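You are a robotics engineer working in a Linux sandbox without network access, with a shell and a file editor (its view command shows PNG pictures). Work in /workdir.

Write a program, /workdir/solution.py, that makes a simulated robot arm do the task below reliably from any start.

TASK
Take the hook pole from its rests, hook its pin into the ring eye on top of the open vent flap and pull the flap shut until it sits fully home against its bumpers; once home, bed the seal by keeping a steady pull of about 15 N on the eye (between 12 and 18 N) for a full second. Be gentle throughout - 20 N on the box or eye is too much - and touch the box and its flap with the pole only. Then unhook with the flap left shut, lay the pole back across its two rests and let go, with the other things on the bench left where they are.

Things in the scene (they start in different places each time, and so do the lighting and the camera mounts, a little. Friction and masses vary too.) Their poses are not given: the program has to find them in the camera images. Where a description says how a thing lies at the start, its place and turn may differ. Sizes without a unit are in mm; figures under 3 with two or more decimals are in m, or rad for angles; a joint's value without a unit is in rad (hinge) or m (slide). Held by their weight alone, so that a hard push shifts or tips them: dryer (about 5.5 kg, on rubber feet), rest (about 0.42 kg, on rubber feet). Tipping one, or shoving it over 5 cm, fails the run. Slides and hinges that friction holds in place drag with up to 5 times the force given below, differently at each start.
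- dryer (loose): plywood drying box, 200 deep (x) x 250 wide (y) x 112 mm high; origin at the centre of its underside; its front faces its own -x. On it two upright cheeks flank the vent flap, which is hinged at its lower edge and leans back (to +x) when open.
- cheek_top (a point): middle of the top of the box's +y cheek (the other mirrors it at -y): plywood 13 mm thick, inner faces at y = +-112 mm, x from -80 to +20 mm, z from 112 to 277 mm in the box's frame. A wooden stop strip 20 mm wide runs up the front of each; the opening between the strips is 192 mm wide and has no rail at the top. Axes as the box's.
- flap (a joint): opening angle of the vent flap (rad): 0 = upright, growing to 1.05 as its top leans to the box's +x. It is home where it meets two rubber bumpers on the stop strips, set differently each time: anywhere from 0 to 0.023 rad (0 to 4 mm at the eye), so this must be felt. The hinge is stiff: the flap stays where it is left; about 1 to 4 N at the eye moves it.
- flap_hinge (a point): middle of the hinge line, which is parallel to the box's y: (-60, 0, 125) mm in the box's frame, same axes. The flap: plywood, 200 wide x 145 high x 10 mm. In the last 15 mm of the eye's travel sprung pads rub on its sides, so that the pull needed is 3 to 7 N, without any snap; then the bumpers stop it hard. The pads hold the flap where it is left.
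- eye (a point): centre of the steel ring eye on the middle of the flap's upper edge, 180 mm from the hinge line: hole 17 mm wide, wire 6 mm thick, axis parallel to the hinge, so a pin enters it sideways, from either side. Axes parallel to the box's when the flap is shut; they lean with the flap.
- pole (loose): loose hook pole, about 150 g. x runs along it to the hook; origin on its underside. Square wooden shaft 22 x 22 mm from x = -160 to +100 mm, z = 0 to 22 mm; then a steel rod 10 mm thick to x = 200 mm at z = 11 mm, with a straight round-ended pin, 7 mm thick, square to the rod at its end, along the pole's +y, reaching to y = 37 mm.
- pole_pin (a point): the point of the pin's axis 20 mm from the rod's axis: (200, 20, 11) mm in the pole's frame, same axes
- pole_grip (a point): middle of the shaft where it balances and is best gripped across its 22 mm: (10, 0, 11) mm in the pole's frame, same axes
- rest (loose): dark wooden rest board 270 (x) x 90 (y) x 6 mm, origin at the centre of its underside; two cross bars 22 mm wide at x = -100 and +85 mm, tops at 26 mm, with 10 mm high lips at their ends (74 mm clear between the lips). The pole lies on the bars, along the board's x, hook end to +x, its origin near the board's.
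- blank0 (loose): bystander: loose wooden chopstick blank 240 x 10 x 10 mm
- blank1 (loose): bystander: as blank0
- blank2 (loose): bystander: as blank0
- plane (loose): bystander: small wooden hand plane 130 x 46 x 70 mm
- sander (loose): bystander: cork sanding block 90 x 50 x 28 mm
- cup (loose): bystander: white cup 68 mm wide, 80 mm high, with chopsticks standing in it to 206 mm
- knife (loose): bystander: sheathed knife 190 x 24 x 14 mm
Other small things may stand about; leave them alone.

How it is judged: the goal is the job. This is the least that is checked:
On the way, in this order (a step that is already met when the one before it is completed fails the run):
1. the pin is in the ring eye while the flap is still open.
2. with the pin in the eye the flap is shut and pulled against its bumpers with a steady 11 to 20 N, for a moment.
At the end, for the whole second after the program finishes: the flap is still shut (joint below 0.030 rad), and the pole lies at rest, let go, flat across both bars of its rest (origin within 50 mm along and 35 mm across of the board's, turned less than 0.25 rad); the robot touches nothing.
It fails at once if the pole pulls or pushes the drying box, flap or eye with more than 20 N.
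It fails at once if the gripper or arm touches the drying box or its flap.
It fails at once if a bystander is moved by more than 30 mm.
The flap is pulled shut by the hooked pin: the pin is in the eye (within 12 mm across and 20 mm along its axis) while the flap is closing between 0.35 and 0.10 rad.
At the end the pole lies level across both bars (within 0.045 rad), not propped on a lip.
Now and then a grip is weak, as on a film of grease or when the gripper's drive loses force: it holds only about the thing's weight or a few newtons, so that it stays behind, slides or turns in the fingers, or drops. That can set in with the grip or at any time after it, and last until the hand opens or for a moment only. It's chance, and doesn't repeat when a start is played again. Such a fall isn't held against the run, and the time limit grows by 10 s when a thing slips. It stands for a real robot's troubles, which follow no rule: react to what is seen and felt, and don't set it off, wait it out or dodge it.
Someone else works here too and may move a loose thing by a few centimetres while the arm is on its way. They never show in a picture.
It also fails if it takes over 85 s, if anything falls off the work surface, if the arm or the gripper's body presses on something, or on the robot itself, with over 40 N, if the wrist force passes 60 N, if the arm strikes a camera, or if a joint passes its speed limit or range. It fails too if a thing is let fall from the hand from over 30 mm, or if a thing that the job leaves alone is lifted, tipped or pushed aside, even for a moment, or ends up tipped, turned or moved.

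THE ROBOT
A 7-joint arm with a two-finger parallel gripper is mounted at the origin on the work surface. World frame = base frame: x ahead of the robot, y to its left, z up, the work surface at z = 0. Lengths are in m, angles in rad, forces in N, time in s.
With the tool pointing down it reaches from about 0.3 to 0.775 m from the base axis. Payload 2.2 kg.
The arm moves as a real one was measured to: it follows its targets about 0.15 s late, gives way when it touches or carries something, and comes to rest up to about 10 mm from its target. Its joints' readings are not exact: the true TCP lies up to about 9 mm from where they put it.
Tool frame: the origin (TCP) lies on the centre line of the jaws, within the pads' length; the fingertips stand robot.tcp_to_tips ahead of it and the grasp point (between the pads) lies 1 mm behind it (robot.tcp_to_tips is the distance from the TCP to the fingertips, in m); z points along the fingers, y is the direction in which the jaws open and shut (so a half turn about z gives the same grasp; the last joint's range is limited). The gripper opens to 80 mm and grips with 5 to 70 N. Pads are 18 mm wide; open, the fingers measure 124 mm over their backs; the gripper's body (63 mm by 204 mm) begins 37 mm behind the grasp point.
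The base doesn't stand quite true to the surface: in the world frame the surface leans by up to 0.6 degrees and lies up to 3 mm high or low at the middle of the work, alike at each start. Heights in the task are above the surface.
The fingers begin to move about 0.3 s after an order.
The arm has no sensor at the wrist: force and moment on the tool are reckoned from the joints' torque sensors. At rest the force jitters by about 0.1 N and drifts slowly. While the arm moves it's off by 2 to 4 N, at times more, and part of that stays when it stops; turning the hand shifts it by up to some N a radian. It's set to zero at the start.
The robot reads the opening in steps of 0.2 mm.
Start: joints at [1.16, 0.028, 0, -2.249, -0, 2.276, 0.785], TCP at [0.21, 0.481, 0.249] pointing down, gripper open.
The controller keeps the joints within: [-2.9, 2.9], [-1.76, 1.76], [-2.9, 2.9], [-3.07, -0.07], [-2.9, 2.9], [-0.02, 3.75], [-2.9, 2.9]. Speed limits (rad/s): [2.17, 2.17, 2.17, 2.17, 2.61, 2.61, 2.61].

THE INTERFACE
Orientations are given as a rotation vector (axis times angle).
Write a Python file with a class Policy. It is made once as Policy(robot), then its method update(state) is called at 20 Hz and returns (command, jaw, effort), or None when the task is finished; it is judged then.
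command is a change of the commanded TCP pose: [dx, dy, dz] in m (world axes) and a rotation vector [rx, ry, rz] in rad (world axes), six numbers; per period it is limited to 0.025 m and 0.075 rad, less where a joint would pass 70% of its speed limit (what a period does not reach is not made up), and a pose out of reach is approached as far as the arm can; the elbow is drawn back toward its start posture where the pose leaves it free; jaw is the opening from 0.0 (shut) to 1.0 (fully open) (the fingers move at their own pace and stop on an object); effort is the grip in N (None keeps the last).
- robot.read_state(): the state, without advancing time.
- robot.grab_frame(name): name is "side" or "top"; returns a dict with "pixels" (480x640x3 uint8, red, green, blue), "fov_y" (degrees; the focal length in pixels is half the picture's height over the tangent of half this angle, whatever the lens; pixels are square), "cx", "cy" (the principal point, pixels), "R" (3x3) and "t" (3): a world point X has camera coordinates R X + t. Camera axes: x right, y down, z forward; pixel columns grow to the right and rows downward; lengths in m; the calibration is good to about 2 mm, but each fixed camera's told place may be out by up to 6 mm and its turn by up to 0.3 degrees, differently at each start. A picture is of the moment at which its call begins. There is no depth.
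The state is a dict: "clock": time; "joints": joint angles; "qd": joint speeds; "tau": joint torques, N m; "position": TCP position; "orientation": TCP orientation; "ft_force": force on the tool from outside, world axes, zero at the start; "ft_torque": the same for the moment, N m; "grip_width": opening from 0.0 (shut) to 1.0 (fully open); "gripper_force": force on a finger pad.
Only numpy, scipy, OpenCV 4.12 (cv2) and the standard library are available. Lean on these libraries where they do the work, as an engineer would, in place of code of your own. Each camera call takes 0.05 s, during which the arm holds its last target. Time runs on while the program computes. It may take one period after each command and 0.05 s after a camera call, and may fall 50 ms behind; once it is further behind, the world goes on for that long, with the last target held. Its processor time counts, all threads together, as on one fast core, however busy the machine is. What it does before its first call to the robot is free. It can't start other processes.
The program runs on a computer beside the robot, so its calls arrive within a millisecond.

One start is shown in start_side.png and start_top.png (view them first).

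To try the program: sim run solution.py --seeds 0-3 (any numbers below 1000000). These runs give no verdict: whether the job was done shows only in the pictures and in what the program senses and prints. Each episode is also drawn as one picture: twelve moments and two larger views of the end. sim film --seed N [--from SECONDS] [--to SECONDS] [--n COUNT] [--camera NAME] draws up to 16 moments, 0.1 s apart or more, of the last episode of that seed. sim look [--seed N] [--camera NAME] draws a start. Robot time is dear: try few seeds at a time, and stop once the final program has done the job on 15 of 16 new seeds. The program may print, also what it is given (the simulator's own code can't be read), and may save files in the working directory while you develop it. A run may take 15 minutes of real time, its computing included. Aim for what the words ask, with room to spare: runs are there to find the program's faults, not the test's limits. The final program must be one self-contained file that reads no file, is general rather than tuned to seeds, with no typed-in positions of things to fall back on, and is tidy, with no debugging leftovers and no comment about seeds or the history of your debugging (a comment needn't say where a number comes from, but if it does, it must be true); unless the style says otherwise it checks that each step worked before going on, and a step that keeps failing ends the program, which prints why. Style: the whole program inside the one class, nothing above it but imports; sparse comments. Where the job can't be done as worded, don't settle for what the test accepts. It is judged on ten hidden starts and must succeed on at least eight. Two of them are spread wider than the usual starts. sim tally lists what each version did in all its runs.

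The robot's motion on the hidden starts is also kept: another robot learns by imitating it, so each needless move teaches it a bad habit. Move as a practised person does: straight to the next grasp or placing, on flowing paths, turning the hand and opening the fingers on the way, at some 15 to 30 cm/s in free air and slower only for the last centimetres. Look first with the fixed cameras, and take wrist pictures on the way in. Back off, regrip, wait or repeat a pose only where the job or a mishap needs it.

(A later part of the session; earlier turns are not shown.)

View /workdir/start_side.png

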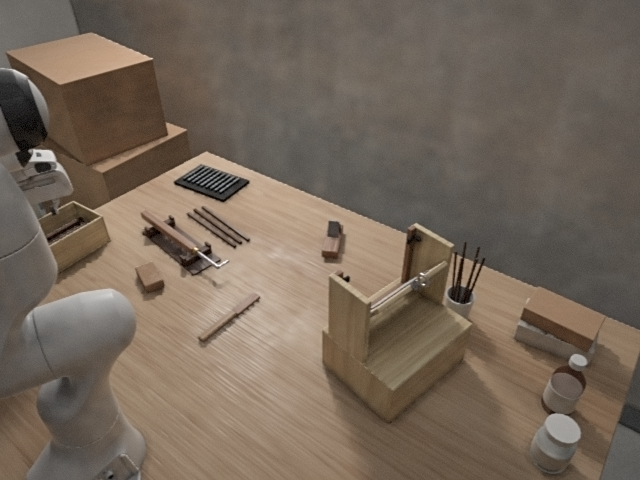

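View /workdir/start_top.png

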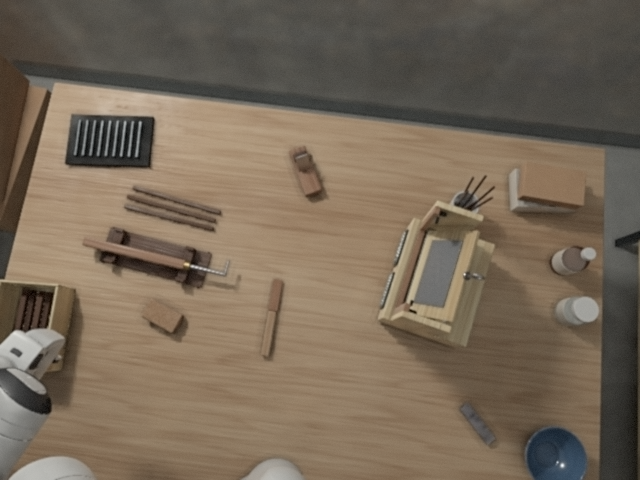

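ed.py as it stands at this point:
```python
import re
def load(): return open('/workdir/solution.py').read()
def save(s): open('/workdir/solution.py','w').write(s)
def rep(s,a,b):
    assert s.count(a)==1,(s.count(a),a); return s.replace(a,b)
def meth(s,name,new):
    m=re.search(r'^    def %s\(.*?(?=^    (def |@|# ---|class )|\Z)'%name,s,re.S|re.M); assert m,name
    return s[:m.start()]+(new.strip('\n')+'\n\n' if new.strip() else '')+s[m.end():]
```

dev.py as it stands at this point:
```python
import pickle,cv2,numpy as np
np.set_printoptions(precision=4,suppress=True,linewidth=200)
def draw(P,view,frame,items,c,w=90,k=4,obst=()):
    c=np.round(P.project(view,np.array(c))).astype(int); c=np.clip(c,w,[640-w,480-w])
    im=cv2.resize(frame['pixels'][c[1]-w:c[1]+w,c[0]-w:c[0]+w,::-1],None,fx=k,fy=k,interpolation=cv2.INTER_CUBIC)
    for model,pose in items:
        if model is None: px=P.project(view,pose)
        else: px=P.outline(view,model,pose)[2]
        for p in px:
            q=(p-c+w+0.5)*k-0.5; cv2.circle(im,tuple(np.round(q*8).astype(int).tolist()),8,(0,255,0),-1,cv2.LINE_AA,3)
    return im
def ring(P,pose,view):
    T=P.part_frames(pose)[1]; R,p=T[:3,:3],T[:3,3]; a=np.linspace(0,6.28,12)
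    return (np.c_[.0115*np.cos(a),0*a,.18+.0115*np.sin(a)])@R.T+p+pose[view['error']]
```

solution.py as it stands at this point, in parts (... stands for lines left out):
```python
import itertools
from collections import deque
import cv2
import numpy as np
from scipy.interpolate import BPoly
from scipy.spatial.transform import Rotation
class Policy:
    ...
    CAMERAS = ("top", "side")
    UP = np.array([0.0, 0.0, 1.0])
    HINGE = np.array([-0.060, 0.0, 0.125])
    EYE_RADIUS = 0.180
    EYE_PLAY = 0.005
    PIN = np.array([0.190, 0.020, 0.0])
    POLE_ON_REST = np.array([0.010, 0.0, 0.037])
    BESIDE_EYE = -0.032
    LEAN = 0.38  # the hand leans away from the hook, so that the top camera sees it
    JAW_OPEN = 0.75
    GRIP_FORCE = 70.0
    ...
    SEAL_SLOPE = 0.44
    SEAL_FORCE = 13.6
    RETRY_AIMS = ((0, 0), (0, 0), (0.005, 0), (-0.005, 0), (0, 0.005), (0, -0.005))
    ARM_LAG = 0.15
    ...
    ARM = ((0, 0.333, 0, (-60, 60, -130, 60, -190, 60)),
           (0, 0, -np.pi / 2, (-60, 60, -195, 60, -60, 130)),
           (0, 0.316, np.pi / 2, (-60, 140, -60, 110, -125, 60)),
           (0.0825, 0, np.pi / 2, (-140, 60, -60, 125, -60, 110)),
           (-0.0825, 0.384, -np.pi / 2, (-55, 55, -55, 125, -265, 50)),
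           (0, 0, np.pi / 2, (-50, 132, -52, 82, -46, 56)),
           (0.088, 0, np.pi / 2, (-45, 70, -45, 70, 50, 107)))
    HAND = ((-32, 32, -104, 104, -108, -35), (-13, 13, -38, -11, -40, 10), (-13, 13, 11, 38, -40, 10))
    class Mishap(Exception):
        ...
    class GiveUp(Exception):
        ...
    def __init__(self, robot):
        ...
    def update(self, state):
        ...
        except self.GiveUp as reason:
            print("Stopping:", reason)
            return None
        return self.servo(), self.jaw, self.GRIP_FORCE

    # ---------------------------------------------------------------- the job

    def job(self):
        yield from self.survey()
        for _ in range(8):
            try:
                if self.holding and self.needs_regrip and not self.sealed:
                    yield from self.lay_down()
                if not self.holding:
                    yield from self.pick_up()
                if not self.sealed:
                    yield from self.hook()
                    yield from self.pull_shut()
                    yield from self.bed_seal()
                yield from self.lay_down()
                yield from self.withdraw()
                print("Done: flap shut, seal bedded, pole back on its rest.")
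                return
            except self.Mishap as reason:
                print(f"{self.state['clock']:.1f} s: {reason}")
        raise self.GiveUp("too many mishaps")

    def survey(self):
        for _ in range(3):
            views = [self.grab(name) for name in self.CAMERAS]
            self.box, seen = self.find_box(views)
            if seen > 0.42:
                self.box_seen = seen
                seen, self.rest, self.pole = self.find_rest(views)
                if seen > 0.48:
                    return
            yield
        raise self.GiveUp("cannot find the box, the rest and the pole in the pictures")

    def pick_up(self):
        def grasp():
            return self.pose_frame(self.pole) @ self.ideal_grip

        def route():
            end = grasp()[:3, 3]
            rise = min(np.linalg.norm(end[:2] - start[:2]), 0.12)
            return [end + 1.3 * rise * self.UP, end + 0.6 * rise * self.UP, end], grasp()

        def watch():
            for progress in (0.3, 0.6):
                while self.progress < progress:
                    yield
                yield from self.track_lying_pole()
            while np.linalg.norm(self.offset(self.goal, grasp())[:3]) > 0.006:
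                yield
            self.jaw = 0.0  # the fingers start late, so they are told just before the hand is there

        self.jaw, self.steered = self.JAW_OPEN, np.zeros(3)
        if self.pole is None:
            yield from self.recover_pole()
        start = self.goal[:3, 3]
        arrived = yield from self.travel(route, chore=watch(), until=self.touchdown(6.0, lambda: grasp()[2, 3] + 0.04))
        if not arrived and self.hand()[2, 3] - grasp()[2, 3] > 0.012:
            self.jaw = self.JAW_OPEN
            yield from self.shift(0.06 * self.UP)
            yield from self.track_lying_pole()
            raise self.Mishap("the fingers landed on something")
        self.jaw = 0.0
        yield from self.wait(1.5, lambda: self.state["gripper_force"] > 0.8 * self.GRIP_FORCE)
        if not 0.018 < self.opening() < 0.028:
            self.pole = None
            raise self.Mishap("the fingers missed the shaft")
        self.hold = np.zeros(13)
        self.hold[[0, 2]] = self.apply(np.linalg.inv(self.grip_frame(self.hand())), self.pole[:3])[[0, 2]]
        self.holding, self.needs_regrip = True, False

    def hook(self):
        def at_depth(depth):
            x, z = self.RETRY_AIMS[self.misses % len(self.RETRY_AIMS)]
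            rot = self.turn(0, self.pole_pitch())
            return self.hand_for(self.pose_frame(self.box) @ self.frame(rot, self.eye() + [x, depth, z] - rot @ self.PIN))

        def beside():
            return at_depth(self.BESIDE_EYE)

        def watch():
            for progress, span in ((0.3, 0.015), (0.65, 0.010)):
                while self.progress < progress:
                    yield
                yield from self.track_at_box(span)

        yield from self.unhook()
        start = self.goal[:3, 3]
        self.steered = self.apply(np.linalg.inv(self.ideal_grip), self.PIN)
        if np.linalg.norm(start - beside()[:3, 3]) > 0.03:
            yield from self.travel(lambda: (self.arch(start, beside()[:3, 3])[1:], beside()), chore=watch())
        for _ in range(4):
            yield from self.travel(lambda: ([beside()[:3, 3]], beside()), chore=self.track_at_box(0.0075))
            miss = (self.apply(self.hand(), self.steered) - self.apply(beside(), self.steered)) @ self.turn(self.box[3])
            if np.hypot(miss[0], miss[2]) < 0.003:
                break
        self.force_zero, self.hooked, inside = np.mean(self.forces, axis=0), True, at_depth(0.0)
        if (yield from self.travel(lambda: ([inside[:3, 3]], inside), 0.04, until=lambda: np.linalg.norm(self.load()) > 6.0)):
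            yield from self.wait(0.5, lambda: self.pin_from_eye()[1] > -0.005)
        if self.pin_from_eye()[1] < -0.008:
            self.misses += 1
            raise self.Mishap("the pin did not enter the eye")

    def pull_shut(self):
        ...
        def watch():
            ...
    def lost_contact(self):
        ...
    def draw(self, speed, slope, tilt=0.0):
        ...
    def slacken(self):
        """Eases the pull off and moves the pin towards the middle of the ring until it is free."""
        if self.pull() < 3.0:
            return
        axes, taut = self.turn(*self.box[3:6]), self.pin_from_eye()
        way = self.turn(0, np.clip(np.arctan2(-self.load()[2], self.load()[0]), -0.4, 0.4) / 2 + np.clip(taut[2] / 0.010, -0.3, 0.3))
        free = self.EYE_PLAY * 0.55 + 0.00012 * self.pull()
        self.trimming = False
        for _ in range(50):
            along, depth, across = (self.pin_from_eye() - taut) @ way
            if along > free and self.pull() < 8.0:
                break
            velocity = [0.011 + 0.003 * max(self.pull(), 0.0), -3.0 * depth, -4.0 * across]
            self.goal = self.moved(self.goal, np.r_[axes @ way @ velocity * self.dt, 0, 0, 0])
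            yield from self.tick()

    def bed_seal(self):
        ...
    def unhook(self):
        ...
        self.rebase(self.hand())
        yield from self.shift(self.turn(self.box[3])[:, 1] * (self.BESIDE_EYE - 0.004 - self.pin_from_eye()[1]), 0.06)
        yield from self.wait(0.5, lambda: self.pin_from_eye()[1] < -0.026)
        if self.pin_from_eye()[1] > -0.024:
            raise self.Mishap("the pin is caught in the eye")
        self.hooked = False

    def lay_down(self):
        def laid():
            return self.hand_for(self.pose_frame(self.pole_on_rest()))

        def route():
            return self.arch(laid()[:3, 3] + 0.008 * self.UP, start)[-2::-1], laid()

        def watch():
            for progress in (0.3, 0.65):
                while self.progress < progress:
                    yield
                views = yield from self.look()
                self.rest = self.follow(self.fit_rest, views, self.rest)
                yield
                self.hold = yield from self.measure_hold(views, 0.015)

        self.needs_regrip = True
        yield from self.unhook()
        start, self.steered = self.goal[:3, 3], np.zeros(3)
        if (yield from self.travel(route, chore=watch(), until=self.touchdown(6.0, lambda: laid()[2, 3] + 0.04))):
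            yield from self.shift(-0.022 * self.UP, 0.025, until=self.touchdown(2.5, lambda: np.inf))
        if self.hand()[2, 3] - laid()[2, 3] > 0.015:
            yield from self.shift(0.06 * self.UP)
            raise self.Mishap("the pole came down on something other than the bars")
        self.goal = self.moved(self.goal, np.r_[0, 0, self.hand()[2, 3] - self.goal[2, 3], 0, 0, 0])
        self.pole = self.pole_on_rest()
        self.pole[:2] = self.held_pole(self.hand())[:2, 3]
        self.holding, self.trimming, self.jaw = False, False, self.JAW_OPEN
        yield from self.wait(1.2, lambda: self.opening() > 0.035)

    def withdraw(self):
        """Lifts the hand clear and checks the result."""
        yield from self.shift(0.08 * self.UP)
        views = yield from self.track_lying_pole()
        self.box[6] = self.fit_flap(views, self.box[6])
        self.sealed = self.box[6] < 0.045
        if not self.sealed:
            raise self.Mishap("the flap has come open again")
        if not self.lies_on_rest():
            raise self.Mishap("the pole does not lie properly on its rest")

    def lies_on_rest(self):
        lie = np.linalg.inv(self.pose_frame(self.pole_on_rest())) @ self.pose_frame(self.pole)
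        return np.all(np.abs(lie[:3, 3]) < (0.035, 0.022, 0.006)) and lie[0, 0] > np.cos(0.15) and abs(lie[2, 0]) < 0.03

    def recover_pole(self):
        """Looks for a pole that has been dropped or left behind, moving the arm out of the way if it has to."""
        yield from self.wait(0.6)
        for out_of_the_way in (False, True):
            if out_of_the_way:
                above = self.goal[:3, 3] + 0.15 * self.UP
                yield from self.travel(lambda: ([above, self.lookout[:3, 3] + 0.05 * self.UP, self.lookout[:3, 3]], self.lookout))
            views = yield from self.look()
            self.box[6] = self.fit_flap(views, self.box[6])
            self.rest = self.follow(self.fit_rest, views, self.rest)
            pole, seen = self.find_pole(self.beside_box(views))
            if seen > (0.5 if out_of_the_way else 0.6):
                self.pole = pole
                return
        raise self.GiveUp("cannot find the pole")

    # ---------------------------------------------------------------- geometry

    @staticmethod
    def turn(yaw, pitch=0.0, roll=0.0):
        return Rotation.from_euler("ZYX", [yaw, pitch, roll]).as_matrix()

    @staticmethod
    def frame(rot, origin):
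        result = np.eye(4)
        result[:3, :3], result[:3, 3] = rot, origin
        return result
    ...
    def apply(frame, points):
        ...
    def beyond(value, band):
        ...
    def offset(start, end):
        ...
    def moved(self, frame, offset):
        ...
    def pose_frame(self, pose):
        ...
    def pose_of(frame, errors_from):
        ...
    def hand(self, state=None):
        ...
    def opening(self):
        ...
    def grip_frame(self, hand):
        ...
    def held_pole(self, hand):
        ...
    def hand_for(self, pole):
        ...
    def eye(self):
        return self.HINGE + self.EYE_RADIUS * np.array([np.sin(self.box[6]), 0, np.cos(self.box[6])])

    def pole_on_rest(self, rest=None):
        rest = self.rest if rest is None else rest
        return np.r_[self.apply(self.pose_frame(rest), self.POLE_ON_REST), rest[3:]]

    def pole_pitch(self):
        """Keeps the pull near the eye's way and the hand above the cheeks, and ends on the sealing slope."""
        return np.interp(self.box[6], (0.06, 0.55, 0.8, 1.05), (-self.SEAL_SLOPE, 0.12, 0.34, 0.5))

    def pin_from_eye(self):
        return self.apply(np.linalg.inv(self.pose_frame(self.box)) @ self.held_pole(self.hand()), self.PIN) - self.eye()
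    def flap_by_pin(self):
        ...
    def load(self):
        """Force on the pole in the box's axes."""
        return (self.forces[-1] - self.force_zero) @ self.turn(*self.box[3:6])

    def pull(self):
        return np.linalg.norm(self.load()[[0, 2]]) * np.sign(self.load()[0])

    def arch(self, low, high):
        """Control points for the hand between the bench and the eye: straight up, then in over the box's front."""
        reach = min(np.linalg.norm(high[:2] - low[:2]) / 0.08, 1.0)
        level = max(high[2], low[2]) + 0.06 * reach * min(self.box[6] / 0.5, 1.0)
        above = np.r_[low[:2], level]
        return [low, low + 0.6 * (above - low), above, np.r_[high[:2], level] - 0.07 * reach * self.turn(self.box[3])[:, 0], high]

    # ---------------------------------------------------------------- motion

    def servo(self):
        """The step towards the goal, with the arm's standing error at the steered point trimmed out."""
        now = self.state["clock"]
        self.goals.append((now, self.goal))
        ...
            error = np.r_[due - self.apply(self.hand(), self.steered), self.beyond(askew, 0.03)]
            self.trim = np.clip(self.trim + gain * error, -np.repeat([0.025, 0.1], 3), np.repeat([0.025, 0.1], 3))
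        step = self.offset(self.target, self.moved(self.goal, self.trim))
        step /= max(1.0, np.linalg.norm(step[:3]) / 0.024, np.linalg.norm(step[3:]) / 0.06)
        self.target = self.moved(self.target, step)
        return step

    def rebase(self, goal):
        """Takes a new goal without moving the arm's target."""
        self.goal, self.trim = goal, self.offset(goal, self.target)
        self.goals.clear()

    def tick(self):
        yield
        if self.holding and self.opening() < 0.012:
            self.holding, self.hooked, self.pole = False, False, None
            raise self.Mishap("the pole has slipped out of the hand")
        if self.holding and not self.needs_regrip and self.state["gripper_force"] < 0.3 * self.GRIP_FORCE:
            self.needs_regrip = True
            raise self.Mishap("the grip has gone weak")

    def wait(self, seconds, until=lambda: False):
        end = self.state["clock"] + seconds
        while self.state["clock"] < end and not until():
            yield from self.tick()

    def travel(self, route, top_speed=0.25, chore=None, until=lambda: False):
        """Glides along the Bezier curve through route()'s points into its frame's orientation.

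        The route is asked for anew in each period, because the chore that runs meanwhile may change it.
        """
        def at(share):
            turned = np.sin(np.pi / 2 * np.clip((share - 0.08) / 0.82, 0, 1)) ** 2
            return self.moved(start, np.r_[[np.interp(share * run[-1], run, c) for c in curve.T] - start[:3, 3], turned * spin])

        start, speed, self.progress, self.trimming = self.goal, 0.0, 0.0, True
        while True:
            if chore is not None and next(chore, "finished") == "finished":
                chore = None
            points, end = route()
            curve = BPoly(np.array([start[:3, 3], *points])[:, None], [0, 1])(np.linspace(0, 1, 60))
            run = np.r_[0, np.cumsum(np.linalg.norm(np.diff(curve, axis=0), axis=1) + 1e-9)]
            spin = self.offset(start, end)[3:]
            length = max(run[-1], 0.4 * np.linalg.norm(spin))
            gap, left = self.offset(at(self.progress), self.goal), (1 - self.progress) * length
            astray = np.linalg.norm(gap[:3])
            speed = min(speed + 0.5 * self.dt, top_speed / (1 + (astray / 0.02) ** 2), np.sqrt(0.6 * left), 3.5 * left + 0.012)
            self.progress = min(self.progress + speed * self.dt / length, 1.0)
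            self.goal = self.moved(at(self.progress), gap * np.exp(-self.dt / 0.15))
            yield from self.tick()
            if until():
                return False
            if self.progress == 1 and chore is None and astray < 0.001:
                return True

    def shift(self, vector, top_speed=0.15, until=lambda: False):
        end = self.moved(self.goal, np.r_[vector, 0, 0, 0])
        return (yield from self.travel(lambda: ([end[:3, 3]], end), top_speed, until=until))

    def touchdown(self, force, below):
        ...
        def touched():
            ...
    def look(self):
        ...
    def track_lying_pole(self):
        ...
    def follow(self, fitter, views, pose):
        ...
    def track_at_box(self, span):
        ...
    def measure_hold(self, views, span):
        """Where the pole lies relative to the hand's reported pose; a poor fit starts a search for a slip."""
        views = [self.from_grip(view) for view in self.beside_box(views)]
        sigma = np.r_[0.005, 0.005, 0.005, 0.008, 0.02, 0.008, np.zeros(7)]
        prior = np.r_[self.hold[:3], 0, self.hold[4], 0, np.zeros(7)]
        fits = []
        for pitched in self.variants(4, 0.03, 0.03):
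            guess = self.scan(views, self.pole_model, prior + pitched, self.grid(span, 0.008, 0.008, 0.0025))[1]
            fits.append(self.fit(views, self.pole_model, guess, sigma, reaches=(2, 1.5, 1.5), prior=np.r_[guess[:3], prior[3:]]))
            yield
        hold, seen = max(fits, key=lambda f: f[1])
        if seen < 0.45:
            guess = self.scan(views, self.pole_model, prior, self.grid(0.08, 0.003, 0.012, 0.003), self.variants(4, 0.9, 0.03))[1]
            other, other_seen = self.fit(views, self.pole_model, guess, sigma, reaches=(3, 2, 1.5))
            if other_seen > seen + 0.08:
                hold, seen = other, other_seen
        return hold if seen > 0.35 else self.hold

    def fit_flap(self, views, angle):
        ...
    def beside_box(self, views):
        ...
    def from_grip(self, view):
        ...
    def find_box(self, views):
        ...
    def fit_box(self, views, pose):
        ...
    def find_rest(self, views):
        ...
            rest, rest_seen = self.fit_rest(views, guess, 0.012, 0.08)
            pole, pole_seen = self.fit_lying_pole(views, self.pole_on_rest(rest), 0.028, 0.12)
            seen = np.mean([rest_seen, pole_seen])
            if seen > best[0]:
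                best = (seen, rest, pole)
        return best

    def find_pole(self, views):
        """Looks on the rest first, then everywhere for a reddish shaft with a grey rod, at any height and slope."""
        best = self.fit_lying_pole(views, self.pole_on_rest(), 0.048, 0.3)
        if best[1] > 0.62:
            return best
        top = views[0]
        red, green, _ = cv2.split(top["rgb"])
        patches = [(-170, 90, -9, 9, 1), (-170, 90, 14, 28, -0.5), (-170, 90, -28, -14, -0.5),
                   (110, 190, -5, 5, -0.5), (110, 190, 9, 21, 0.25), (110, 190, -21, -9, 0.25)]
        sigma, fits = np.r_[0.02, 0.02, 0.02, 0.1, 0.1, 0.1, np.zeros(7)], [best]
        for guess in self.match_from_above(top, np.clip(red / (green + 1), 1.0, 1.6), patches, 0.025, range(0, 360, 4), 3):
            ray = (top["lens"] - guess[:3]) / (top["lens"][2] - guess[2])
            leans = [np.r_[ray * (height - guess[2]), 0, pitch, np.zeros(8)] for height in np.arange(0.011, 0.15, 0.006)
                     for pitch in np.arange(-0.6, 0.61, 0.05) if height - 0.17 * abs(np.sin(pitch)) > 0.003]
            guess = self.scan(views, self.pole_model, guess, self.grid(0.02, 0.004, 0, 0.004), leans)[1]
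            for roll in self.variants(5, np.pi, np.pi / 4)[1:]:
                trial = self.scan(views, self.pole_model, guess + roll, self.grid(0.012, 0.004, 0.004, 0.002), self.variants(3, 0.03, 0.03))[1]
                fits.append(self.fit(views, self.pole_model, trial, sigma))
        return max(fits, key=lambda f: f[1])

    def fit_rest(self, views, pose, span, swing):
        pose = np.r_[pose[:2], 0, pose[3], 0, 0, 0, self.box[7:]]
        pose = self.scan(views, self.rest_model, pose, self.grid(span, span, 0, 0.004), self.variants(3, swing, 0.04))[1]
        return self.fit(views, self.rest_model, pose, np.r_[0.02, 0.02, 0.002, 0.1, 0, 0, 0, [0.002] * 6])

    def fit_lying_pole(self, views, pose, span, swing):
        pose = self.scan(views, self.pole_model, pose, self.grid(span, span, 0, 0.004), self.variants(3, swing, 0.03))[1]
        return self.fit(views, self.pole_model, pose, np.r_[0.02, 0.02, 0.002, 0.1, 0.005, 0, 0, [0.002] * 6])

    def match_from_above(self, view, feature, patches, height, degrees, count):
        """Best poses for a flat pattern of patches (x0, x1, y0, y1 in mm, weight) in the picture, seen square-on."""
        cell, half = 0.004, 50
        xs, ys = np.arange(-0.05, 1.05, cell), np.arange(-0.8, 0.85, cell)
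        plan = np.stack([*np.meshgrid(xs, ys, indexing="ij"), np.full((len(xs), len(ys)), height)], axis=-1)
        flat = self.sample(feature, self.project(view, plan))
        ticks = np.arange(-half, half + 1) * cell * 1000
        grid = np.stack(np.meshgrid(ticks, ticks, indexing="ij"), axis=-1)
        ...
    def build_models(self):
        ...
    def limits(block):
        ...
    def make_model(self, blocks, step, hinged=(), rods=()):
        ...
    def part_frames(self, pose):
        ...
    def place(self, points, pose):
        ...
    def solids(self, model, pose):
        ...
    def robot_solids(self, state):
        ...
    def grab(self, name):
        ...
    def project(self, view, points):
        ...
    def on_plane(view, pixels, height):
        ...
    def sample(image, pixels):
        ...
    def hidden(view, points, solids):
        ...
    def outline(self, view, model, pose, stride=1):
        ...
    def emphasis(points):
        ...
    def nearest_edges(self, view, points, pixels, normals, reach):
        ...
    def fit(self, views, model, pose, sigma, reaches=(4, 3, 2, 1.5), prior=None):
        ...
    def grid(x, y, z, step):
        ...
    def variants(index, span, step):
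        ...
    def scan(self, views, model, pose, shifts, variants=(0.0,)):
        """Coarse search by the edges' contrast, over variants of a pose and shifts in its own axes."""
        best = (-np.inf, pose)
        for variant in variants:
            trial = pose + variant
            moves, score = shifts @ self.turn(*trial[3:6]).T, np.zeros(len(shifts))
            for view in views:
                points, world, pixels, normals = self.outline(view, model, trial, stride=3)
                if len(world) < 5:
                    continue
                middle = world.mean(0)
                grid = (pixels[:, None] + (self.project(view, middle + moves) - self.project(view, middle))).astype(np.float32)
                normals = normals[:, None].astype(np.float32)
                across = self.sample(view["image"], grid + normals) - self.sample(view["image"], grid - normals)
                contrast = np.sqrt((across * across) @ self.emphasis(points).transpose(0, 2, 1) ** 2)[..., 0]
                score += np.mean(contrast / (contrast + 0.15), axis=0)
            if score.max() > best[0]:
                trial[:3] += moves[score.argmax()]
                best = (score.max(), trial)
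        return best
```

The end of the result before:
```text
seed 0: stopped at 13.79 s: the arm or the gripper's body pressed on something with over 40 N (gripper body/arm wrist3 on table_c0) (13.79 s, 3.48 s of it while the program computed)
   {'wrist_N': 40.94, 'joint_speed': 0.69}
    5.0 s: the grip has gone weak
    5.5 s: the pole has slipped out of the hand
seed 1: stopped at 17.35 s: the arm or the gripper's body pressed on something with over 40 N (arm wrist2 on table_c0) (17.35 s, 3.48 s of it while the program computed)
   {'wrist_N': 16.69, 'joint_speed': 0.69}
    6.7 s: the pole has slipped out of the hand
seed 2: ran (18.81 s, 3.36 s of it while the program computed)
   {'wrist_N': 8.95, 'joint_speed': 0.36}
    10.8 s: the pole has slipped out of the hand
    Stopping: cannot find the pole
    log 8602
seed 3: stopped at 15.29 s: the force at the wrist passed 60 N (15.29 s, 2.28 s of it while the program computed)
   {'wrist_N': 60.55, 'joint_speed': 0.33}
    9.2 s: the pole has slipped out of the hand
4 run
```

```bash
cd /workdir; python3 - <<'E'
import glob,os,cv2,numpy as np
fs=sorted(sorted(glob.glob('pics/film_*'),key=os.path.getmtime)[-4:]); print(fs)
ims=[cv2.imread(f) for f in fs]
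cv2.imwrite('pics/z.png',np.vstack([np.hstack([i[225:] for i in ims[k:k+2]]) for k in(0,2)]))
E
```

View /workdir/pics/z.png

```text
['pics/film_38_0.png', 'pics/film_38_1.png', 'pics/film_38_2.png', 'pics/film_38_3.png']
```

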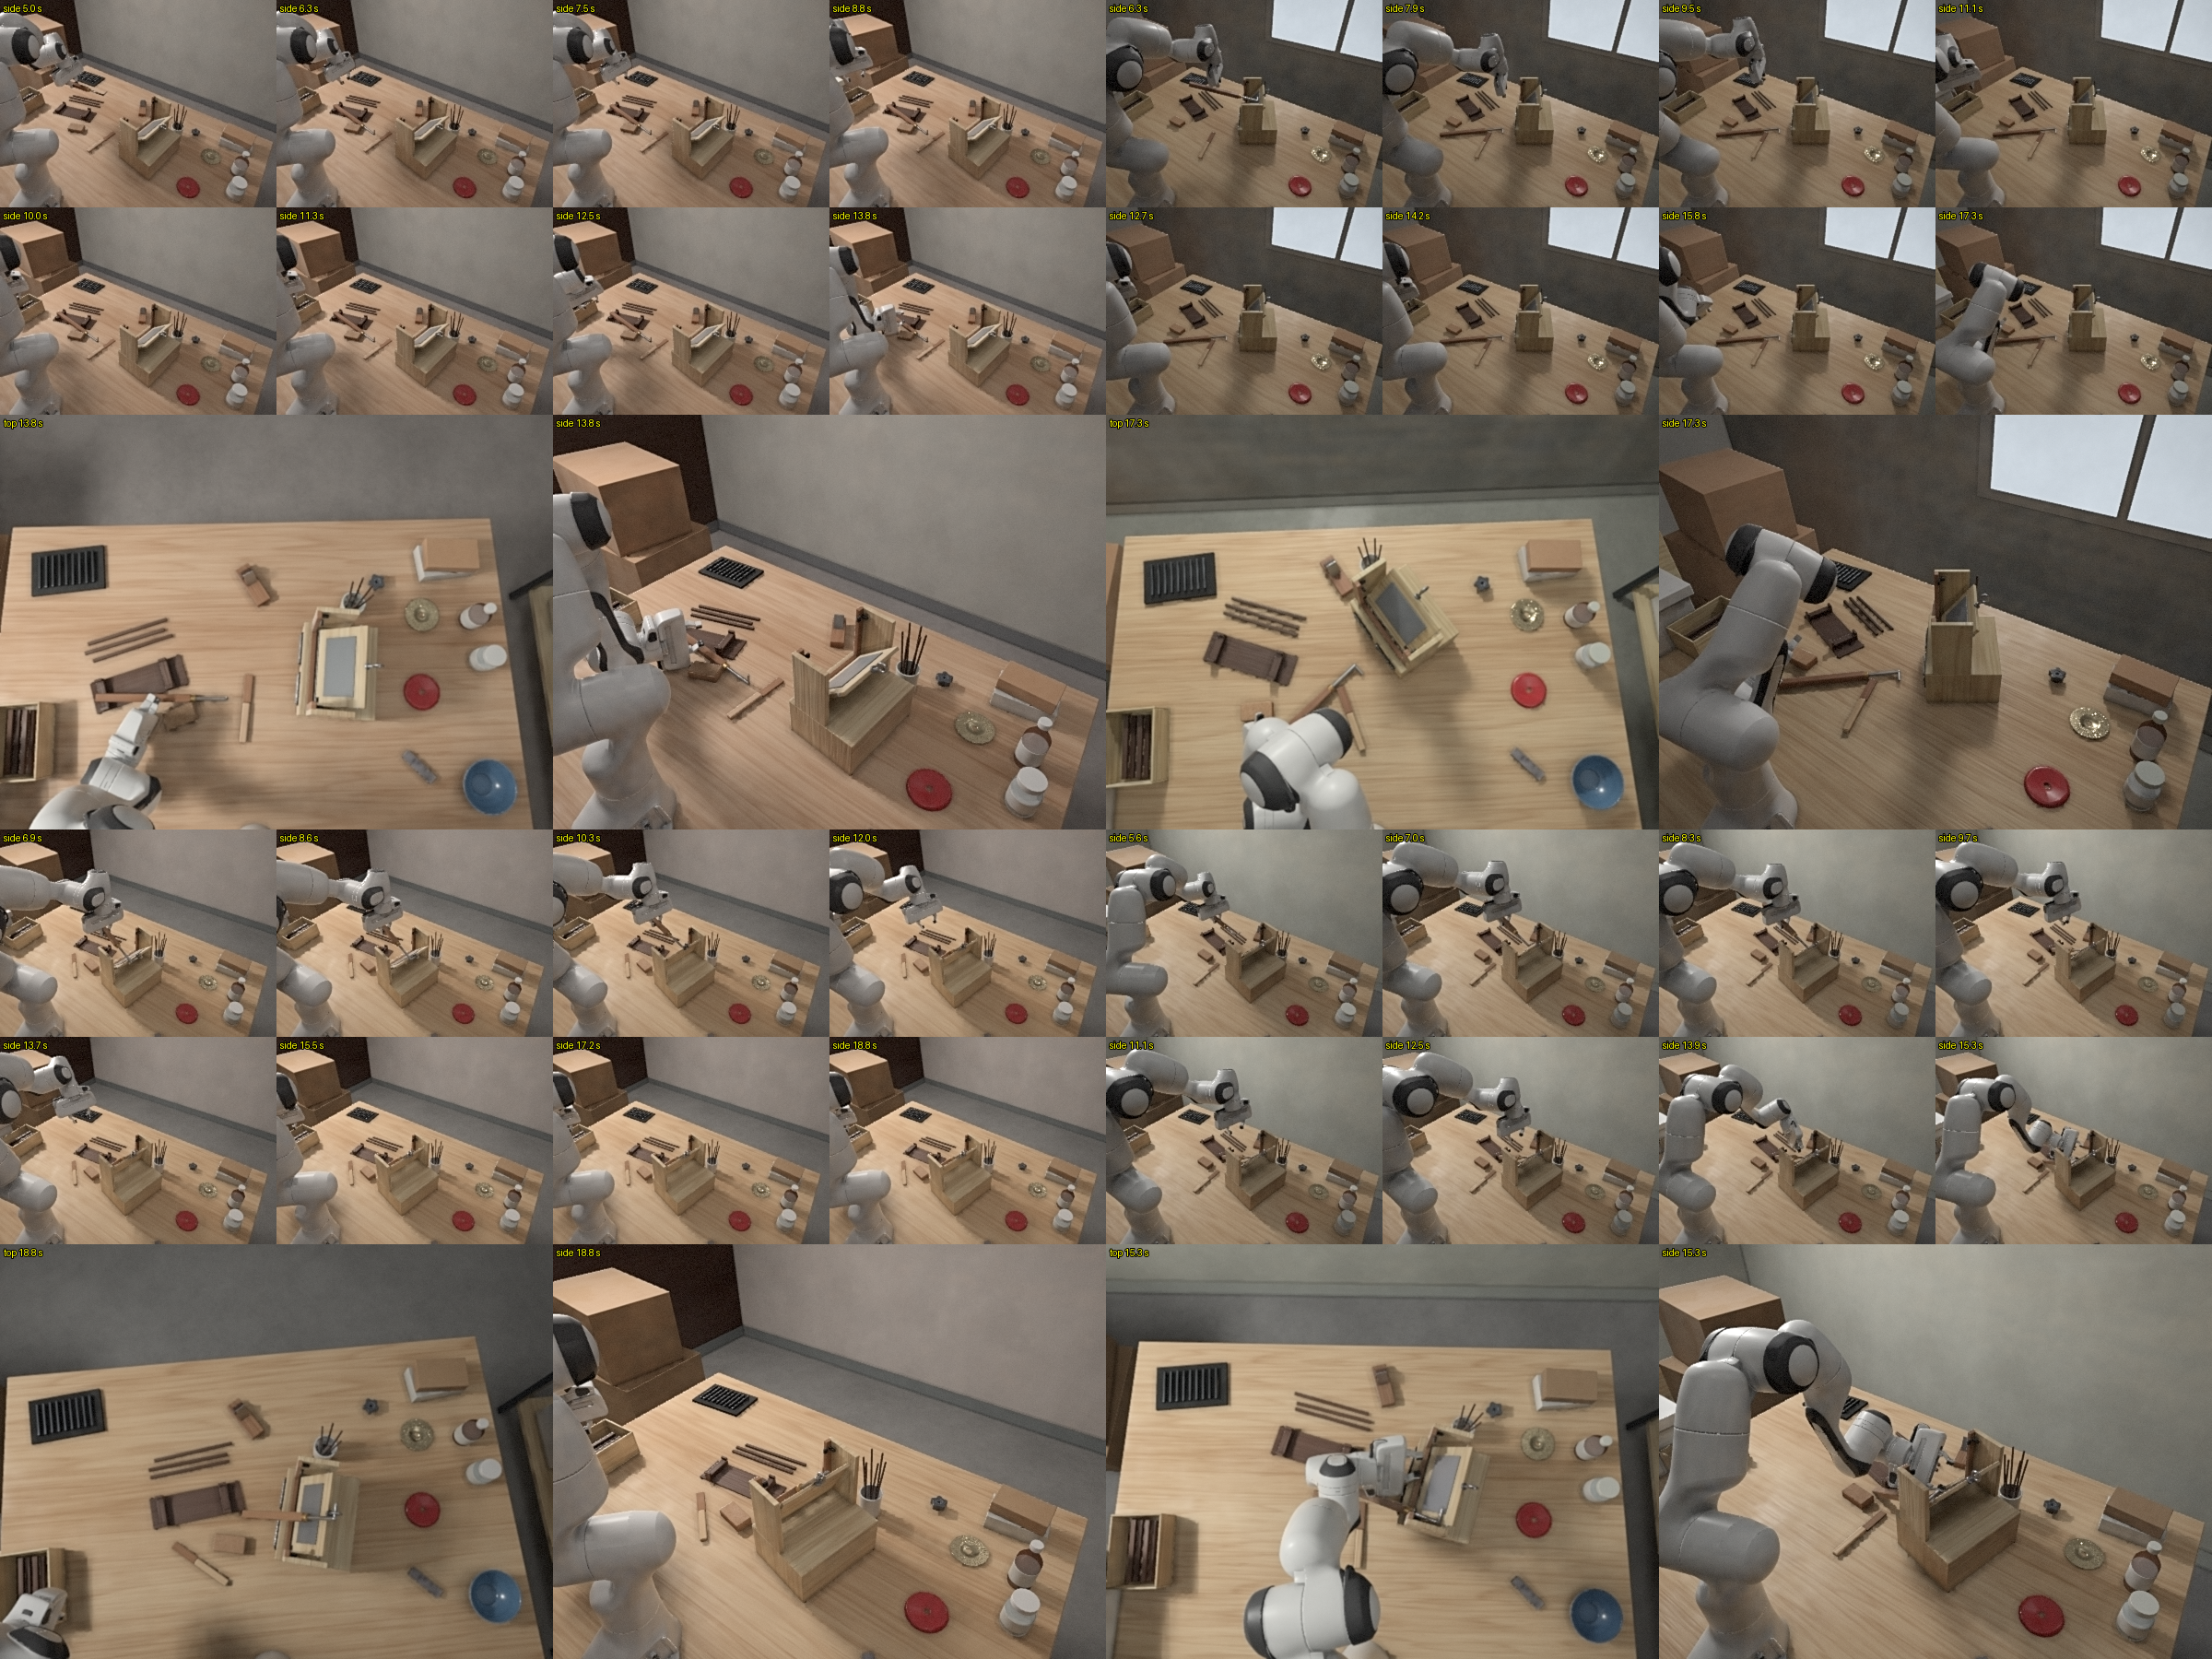

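```bash
cd /workdir; python3 - <<'E'
from ed import *
s=load()
s=meth(s,'job','''
    def job(self):
        yield from self.survey()
        for _ in range(8):
            try:
                if self.holding and self.needs_regrip:
                    yield from self.check_grip()
                if not self.holding:
                    yield from self.pick_up()
                if self.needs_regrip and not self.sealed:
                    yield from self.lay_down()
                    if self.face(self.hold):
                        yield from self.shift(0.08 * self.UP)
                        raise self.GiveUp("the pole fell on its side or back and cannot be turned over")
                    yield from self.pick_up()
                if not self.sealed:
                    yield from self.hook()
                    yield from self.pull_shut()
                    yield from self.bed_seal()
                yield from self.lay_down()
                yield from self.withdraw()
                print("Done: flap shut, seal bedded, pole back on its rest.")
                return
            except self.Mishap as reason:
                print(f"{self.state['clock']:.1f} s: {reason}")
        raise self.GiveUp("too many mishaps")
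''')
s=meth(s,'pick_up','''
    def pick_up(self):
        def route():
            end = self.grasp(along)
            clear = self.turn(*self.pole[3:5])[:, 2] * min(np.linalg.norm(end[:2, 3] - start[:2]), 0.12)
            return [end[:3, 3] + 1.3 * clear, end[:3, 3] + 0.6 * clear], end

        def watch():
            for progress in (0.3, 0.6):
                while self.progress < progress:
                    yield
                yield from self.track_lying_pole()
            while np.linalg.norm(self.offset(self.goal, self.grasp(along))[:3]) > 0.006:
                yield
            self.jaw = 0.0  # the fingers start late, so they are told just before the hand is there

        self.jaw, self.steered = self.JAW_OPEN, np.zeros(3)
        if self.pole is None:
            yield from self.recover_pole()
        along = next((x for x in (0.0, -0.05, 0.05) if self.clears_box(self.grasp(x))), None)
        if along is None:
            raise self.GiveUp("the pole lies where the hand would touch the box")
        start = self.goal[:3, 3]
        arrived = yield from self.travel(route, chore=watch(), until=self.touchdown(6.0, lambda: self.pole[2] + 0.04))
        if not arrived and self.hand()[2, 3] - self.grasp(along)[2, 3] > 0.012:
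            self.jaw, self.pole = self.JAW_OPEN, None
            raise self.Mishap("the fingers landed on something")
        self.jaw = 0.0
        yield from self.wait(1.5, lambda: self.state["gripper_force"] > 0.8 * self.GRIP_FORCE)
        if not 0.018 < self.opening() < 0.028:
            self.pole = None
            raise self.Mishap("the fingers missed the shaft")
        self.hold = self.squared(self.pose_of(np.linalg.inv(self.grip_frame(self.hand())) @ self.pose_frame(self.pole)))
        self.hold[1] = 0.0
        self.holding, self.force_zero = True, np.mean(self.forces, axis=0)
        self.needs_regrip = bool(along or self.face(self.hold) or abs(self.hold[4]) > 0.15)
        self.hooked = np.linalg.norm(self.pin_from_eye()) < 0.025

    def check_grip(self):
        """After a slip, finds out how the pole lies in the hand, unless it has hardly left its place."""
        if not self.hardly_lifted():
            yield from self.slacken()
            views = yield from self.look()
            self.box[6] = self.fit_flap(views, self.box[6])
            self.hold = yield from self.measure_hold(views, 0.06)
''')
s=rep(s,"""        self.steered = self.apply(np.linalg.inv(self.ideal_grip), self.PIN)
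        if np.linalg.norm(start - beside()[:3, 3]) > 0.03:
            yield from self.travel(lambda: (self.arch(start, beside()[:3, 3])[1:], beside()), chore=watch())
""","""        if np.linalg.norm(start - self.apply(beside(), self.steered)) > 0.03:
            yield from self.travel(lambda: (self.arch(start, self.apply(beside(), self.steered)), beside()), chore=watch())
""")
s=rep(s,"""        yield from self.unhook()
        start = self.goal[:3, 3]
""","""        yield from self.unhook()
        start = self.steer_pin()
""")
s=rep(s,"([beside()[:3, 3]], beside())","([], beside())"); s=rep(s,"([inside[:3, 3]], inside)","([], inside)"); s=rep(s,"([end[:3, 3]], end)","([], end)")
s=rep(s,"        if self.pull() < 3.0:\n            return","        if not self.hooked or self.pull() < 3.0:\n            return")
s=meth(s,'lay_down','''
    def lay_down(self):
        def laid():
            pole = self.pole_on_rest()
            pole[5] = self.face(self.hold)
            return self.hand_for(self.pose_frame(pole))

        def route():
            end = self.moved(laid(), np.r_[0.008 * self.UP, 0, 0, 0])
            return self.arch(self.apply(end, self.steered), start)[::-1], end

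        def watch():
            for progress in (0.3, 0.65):
                while self.progress < progress:
                    yield
                views = yield from self.look()
                self.rest = self.follow(self.fit_rest, views, self.rest)
                yield
                self.hold = yield from self.measure_hold(views, 0.015)

        self.needs_regrip = True
        if self.hardly_lifted():
            yield from self.travel(lambda: ([], self.hand_for(self.pose_frame(self.pole))))
        else:
            yield from self.unhook()
            start = self.steer_pin()
            if (yield from self.travel(route, chore=watch(), until=self.touchdown(6.0, lambda: laid()[2, 3] + 0.04))):
                yield from self.shift(-0.020 * self.UP, 0.025, until=self.touchdown(2.5, lambda: np.inf))
            if self.hand()[2, 3] - laid()[2, 3] > 0.018:
                yield from self.shift(0.06 * self.UP)
                raise self.Mishap("the pole came down on something other than the bars")
            self.goal = self.moved(self.goal, np.r_[0, 0, self.hand()[2, 3] - self.goal[2, 3], 0, 0, 0])
            self.pole = self.pole_on_rest()
            self.pole[[0, 1, 5]] = *self.held_pole(self.hand())[:2, 3], self.face(self.hold)
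        self.holding, self.trimming, self.jaw = False, False, self.JAW_OPEN
        yield from self.wait(1.2, lambda: self.opening() > 0.035)
''')
s=meth(s,'lies_on_rest','')
s=meth(s,'recover_pole','''
    def recover_pole(self):
        """Looks for a pole that has been dropped or left behind, moving the arm out of the way if it has to."""
        yield from self.shift(-self.goal[:3, 2] * np.clip(0.11 - self.goal[2, 3], 0.02, 0.1))
        for out_of_the_way in (False, True):
            if out_of_the_way:
                via = [self.goal[:3, 3] + 0.12 * self.UP, self.lookout[:3, 3] + 0.05 * self.UP]
                yield from self.travel(lambda: (via, self.lookout))
            yield from self.wait(0.3)
            views = yield from self.look()
            self.box[6] = self.fit_flap(views, self.box[6])
            self.rest = self.follow(self.fit_rest, views, self.rest)
            pole, seen = self.find_pole(self.beside_box(views))
            if seen > (0.48 if out_of_the_way else 0.6):
                self.pole = pole
                return
        raise self.GiveUp("cannot find the pole")
''')
s=meth(s,'pose_of','''
    def pose_of(frame):
        return np.r_[frame[:3, 3], Rotation.from_matrix(frame[:3, :3]).as_euler("ZYX"), np.zeros(7)]

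    @staticmethod
    def face(pole):
        """The pole's roll to the nearest quarter turn."""
        return (np.round(pole[5] / (np.pi / 2)) % 4) * np.pi / 2

    def squared(self, hold):
        """The pads leave the pole no yaw or roll."""
        return np.r_[hold[:3], 0, hold[4], self.face(hold), np.zeros(7)]
''')
s=rep(s,"prior = np.r_[self.hold[:3], 0, self.hold[4], 0, np.zeros(7)]","prior = self.squared(self.hold)")
s=rep(s,"    def pole_pitch(self):",'''    def lies_on_rest(self):
        place = self.pole_on_rest()
        shift = (self.pole[:3] - place[:3]) @ self.turn(place[3])
        return np.all(np.abs(shift) < (0.035, 0.022, 0.006)) and np.cos(self.pole[3] - place[3]) > 0.985 and abs(self.pole[4]) < 0.03

    def hardly_lifted(self):
        return self.lies_on_rest() and np.linalg.norm(self.held_pole(self.hand())[:3, 3] - self.pole[:3]) < 0.025

    def grasp(self, along):
        """The hand's frame for taking the pole from above, leaning less if the hook end points up."""
        upright = self.frame(self.turn(*self.pole[3:5]), self.pole[:3])
        less_lean = np.clip(-self.pole[4] - 0.07, 0.0, 0.68)
        hand = upright @ self.frame(self.turn(0, less_lean), (along, 0, 0)) @ self.ideal_grip
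        hand[2, 3] = max(hand[2, 3], 0.015)
        return hand

    def clears_box(self, hand):
        points = self.apply(hand, self.grid(0.032, 0.104, 0.06, 0.008) - [0, 0, 0.096])
        points = np.r_[points, self.apply(hand, self.grid(0.008, 0.056, 0.024, 0.008) - [0, 0, 0.016])]
        for frame, (low, high) in self.solids(self.box_model, self.box):
            local = self.apply(np.linalg.inv(frame), points)
            if np.any(np.all((local > low - 0.012) & (local < high + 0.012), axis=1)):
                return False
        return True

    def pole_pitch(self):''')
s=meth(s,'arch','''
    def arch(self, low, high):
        """Control points for the pin's way from the bench to the eye: straight up, then in above the cheeks."""
        reach = min(np.linalg.norm(high[:2] - low[:2]) / 0.1, 1.0)
        level = max(high[2], low[2]) * (1 - reach) + 0.335 * reach
        above = np.r_[low[:2], level]
        return [low + 0.6 * (above - low), above, np.r_[high[:2], level] - 0.08 * reach * self.turn(self.box[3])[:, 0]]
''')
s=rep(s,"    def rebase(",'''    def steer_pin(self):
        """Makes the pin the point that is steered, and returns where it is."""
        self.steered = self.apply(np.linalg.inv(self.ideal_grip) @ self.pose_frame(self.hold), self.PIN)
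        return self.apply(self.goal, self.steered)

    def rebase(''')
s=rep(s,'''"""Glides along the Bezier curve through route()'s points into its frame's orientation.''','''"""Takes the steered point along a Bezier curve; route() gives the inner control points and the hand's last frame.''')
s=rep(s,"The route is asked for anew in each period, because the chore that runs meanwhile may change it.","It is asked anew in each period, because the chore that runs meanwhile may change it.\n        Returns False if until() cut the move short.")
s=rep(s,"""            return self.moved(start, np.r_[[np.interp(share * run[-1], run, c) for c in curve.T] - start[:3, 3], turned * spin])
""","""            rot = Rotation.from_rotvec(turned * spin).as_matrix() @ start[:3, :3]
            return self.frame(rot, [np.interp(share * run[-1], run, c) for c in curve.T] - rot @ self.steered)
""")
s=rep(s,"""            points, end = route()
            curve = BPoly(np.array([start[:3, 3], *points])[:, None],""","""            via, end = route()
            points = np.array([self.apply(start, self.steered), *via, self.apply(end, self.steered)])
            curve = BPoly(points[:, None],""")
s=meth(s,'find_pole','''
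    def find_pole(self, views):
        """Looks on the rest, then hanging from the eye, then anywhere for a reddish shaft with a grey rod."""
        def settled(guess, rolls):
            sigma = np.r_[0.02, 0.02, 0.02, 0.1, 0.1, 0.05, np.zeros(7)]
            starts = [self.scan(views, self.pole_model, guess + roll * (np.arange(13) == 5), self.grid(0.02, 0.004, 0.004, 0.002),
                                self.variants(3, 0.03, 0.03))[1] for roll in rolls]
            return [self.fit(views, self.pole_model, start, sigma) for start in starts]

        def hanging():
            eye, poses = self.apply(self.pose_frame(self.box), self.eye()), []
            for yaw, pitch in itertools.product(self.box[3] + np.arange(-0.3, 0.31, 0.05), np.arange(-1.25, 0.1, 0.03)):
                poses.append(np.r_[eye - self.turn(yaw, pitch) @ self.PIN, yaw, pitch, 0, 0, self.box[7:]])
            return self.scan(views, self.pole_model, np.zeros(13), self.grid(0.004, 0.016, 0.004, 0.004), poses)[1]

        def lying(guess):
            ray = (top["lens"] - guess[:3]) / (top["lens"][2] - guess[2])
            leans = [np.r_[ray * (height - guess[2]), 0, pitch, np.zeros(8)] for height in np.arange(0.011, 0.17, 0.007)
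                     for pitch in np.arange(-0.84, 0.85, 0.06) if 0.003 < height - 0.17 * abs(np.sin(pitch)) < 0.055]
            return self.scan(views, self.pole_model, guess, self.grid(0.032, 0.004, 0, 0.004), leans)[1]

        top, fits = views[0], [self.fit_lying_pole(views, self.pole_on_rest(), 0.048, 0.3)]
        if fits[0][1] < 0.62:
            fits += settled(hanging(), (0,))
        if fits[-1][1] < 0.62:
            redness = np.clip(top["rgb"][..., 0] / (top["rgb"][..., 1] + 1), 1.0, 1.6)
            patches = [(-170, 90, -9, 9, 1), (-170, 90, 14, 28, -0.5), (-170, 90, -28, -14, -0.5),
                       (110, 190, -5, 5, -0.5), (110, 190, 9, 21, 0.25), (110, 190, -21, -9, 0.25)]
            for guess in self.match_from_above(top, redness, patches, 0.025, range(0, 360, 4), 3):
                fits += settled(lying(guess), np.arange(4) * np.pi / 2)
        return max(fits, key=lambda f: f[1])
''')
s=rep(s,"shifts @ self.turn(*trial[3:6]).T","shifts @ self.turn(*trial[3:5]).T")
s=rep(s,"self.holding, self.hooked, self.pole = False, False, None","self.holding, self.hooked, self.pole = False, False, None")
s=rep(s,"""    def tick(self):
        yield
""","""    def tick(self):
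        yield
        if np.linalg.norm(self.forces[-1]) > 30.0:
            raise self.GiveUp("the arm has run into something")
""")
save(s)
E
cat > clr.py <<'E'
# geometric clearance of the planned carries over wide random layouts
from dev import *
from solution import Policy
from scipy.spatial.transform import Rotation
rng=np.random.default_rng(1); res=[]
def dist(P,pts):
    m=9
    for fr,(lo,hi) in P.solids(P.box_model,P.box):
        l=P.apply(np.linalg.inv(fr),pts); m=min(m,np.linalg.norm(np.maximum(np.maximum(lo-l,l-hi),0),axis=1).min())
    return m
pole=np.r_[np.c_[np.linspace(-.17,.19,40),np.zeros((40,2))],[[.19,.02,0],[.19,.037,0]]]
hand=np.r_[Policy.grid(.032,.104,.032,.016)-[0,0,.068],Policy.grid(.01,.04,.02,.01)-[0,0,.012]]
class R:
    def read_state(s): return dict(clock=0,position=np.zeros(3),orientation=np.zeros(3))
while len(res)<150:
    P=Policy(R()); P.box=np.r_[rng.uniform(.4,.65),rng.uniform(-.32,-.06),0,4.712+rng.uniform(-.9,.9),0,0,rng.uniform(.5,1.05),np.zeros(6)]
    P.rest=np.r_[rng.uniform(.42,.63),rng.uniform(.1,.42),0,4.712+rng.uniform(-.5,.5),np.zeros(9)]; P.pole=P.pole_on_rest(); P.hold=np.zeros(13)
    d0=dist(P,P.apply(P.pose_frame(P.pole),pole))
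    if d0<.03: continue
    P.tick=lambda:iter([0]); r=[d0]
    for back in (0,1):
        th=P.box[6]
        if back: P.box[6]=.01
        rot=P.turn(0,P.pole_pitch()); B=P.hand_for(P.pose_frame(P.box)@P.frame(rot,P.eye()+[0,-.034,0]-rot@P.PIN)); A=P.grasp(0)
        P.goal=B if back else A; st=P.steer_pin(); end=A if back else B
        route=(lambda:(P.arch(P.apply(end,P.steered),st)[::-1],end)) if back else (lambda:(P.arch(st,P.apply(end,P.steered)),end))
        dp=dh=z=9
        for _ in P.travel(route):
            q=P.apply(P.held_pole(P.goal),pole); z=min(z,q[:,2].min())
            if np.linalg.norm(P.apply(P.goal,P.steered)-P.apply(B,P.steered))>.03: dp=min(dp,dist(P,q))
            dh=min(dh,dist(P,P.apply(P.goal,hand)))
        r+=[dp,dh,z]
    res.append(r+[th,P.box[3]-4.712])
res=np.array(res); print('start,pole,hand,z | back pole,hand,z'); print(res.min(0)); print(res[np.argsort(res[:,1])[:4]]); print(res[np.argsort(res[:,4])[:3]])
E
export OMP_NUM_THREADS=1 OPENBLAS_NUM_THREADS=1; python3 clr.py
```

```text
start,pole,hand,z | back pole,hand,z
[ 0.0349  0.      0.0196  0.0382  0.      0.0686  0.037   0.5011 -0.8901]
[[ 0.0504  0.      0.043   0.0382  0.      0.1035  0.037   0.7325  0.7105]
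 [ 0.0607  0.      0.0621  0.0382  0.0044  0.1393  0.037   0.5872  0.127 ]
 [ 0.0568  0.0053  0.0208  0.0382  0.0093  0.1337  0.037   1.0097 -0.7523]
 [ 0.0823  0.0057  0.0258  0.0382  0.031   0.1394  0.037   0.9068  0.1144]]
[[ 0.0504  0.      0.043   0.0382  0.      0.1035  0.037   0.7325  0.7105]
 [ 0.0607  0.      0.0621  0.0382  0.0044  0.1393  0.037   0.5872  0.127 ]
 [ 0.0568  0.0053  0.0208  0.0382  0.0093  0.1337  0.037   1.0097 -0.7523]]
```

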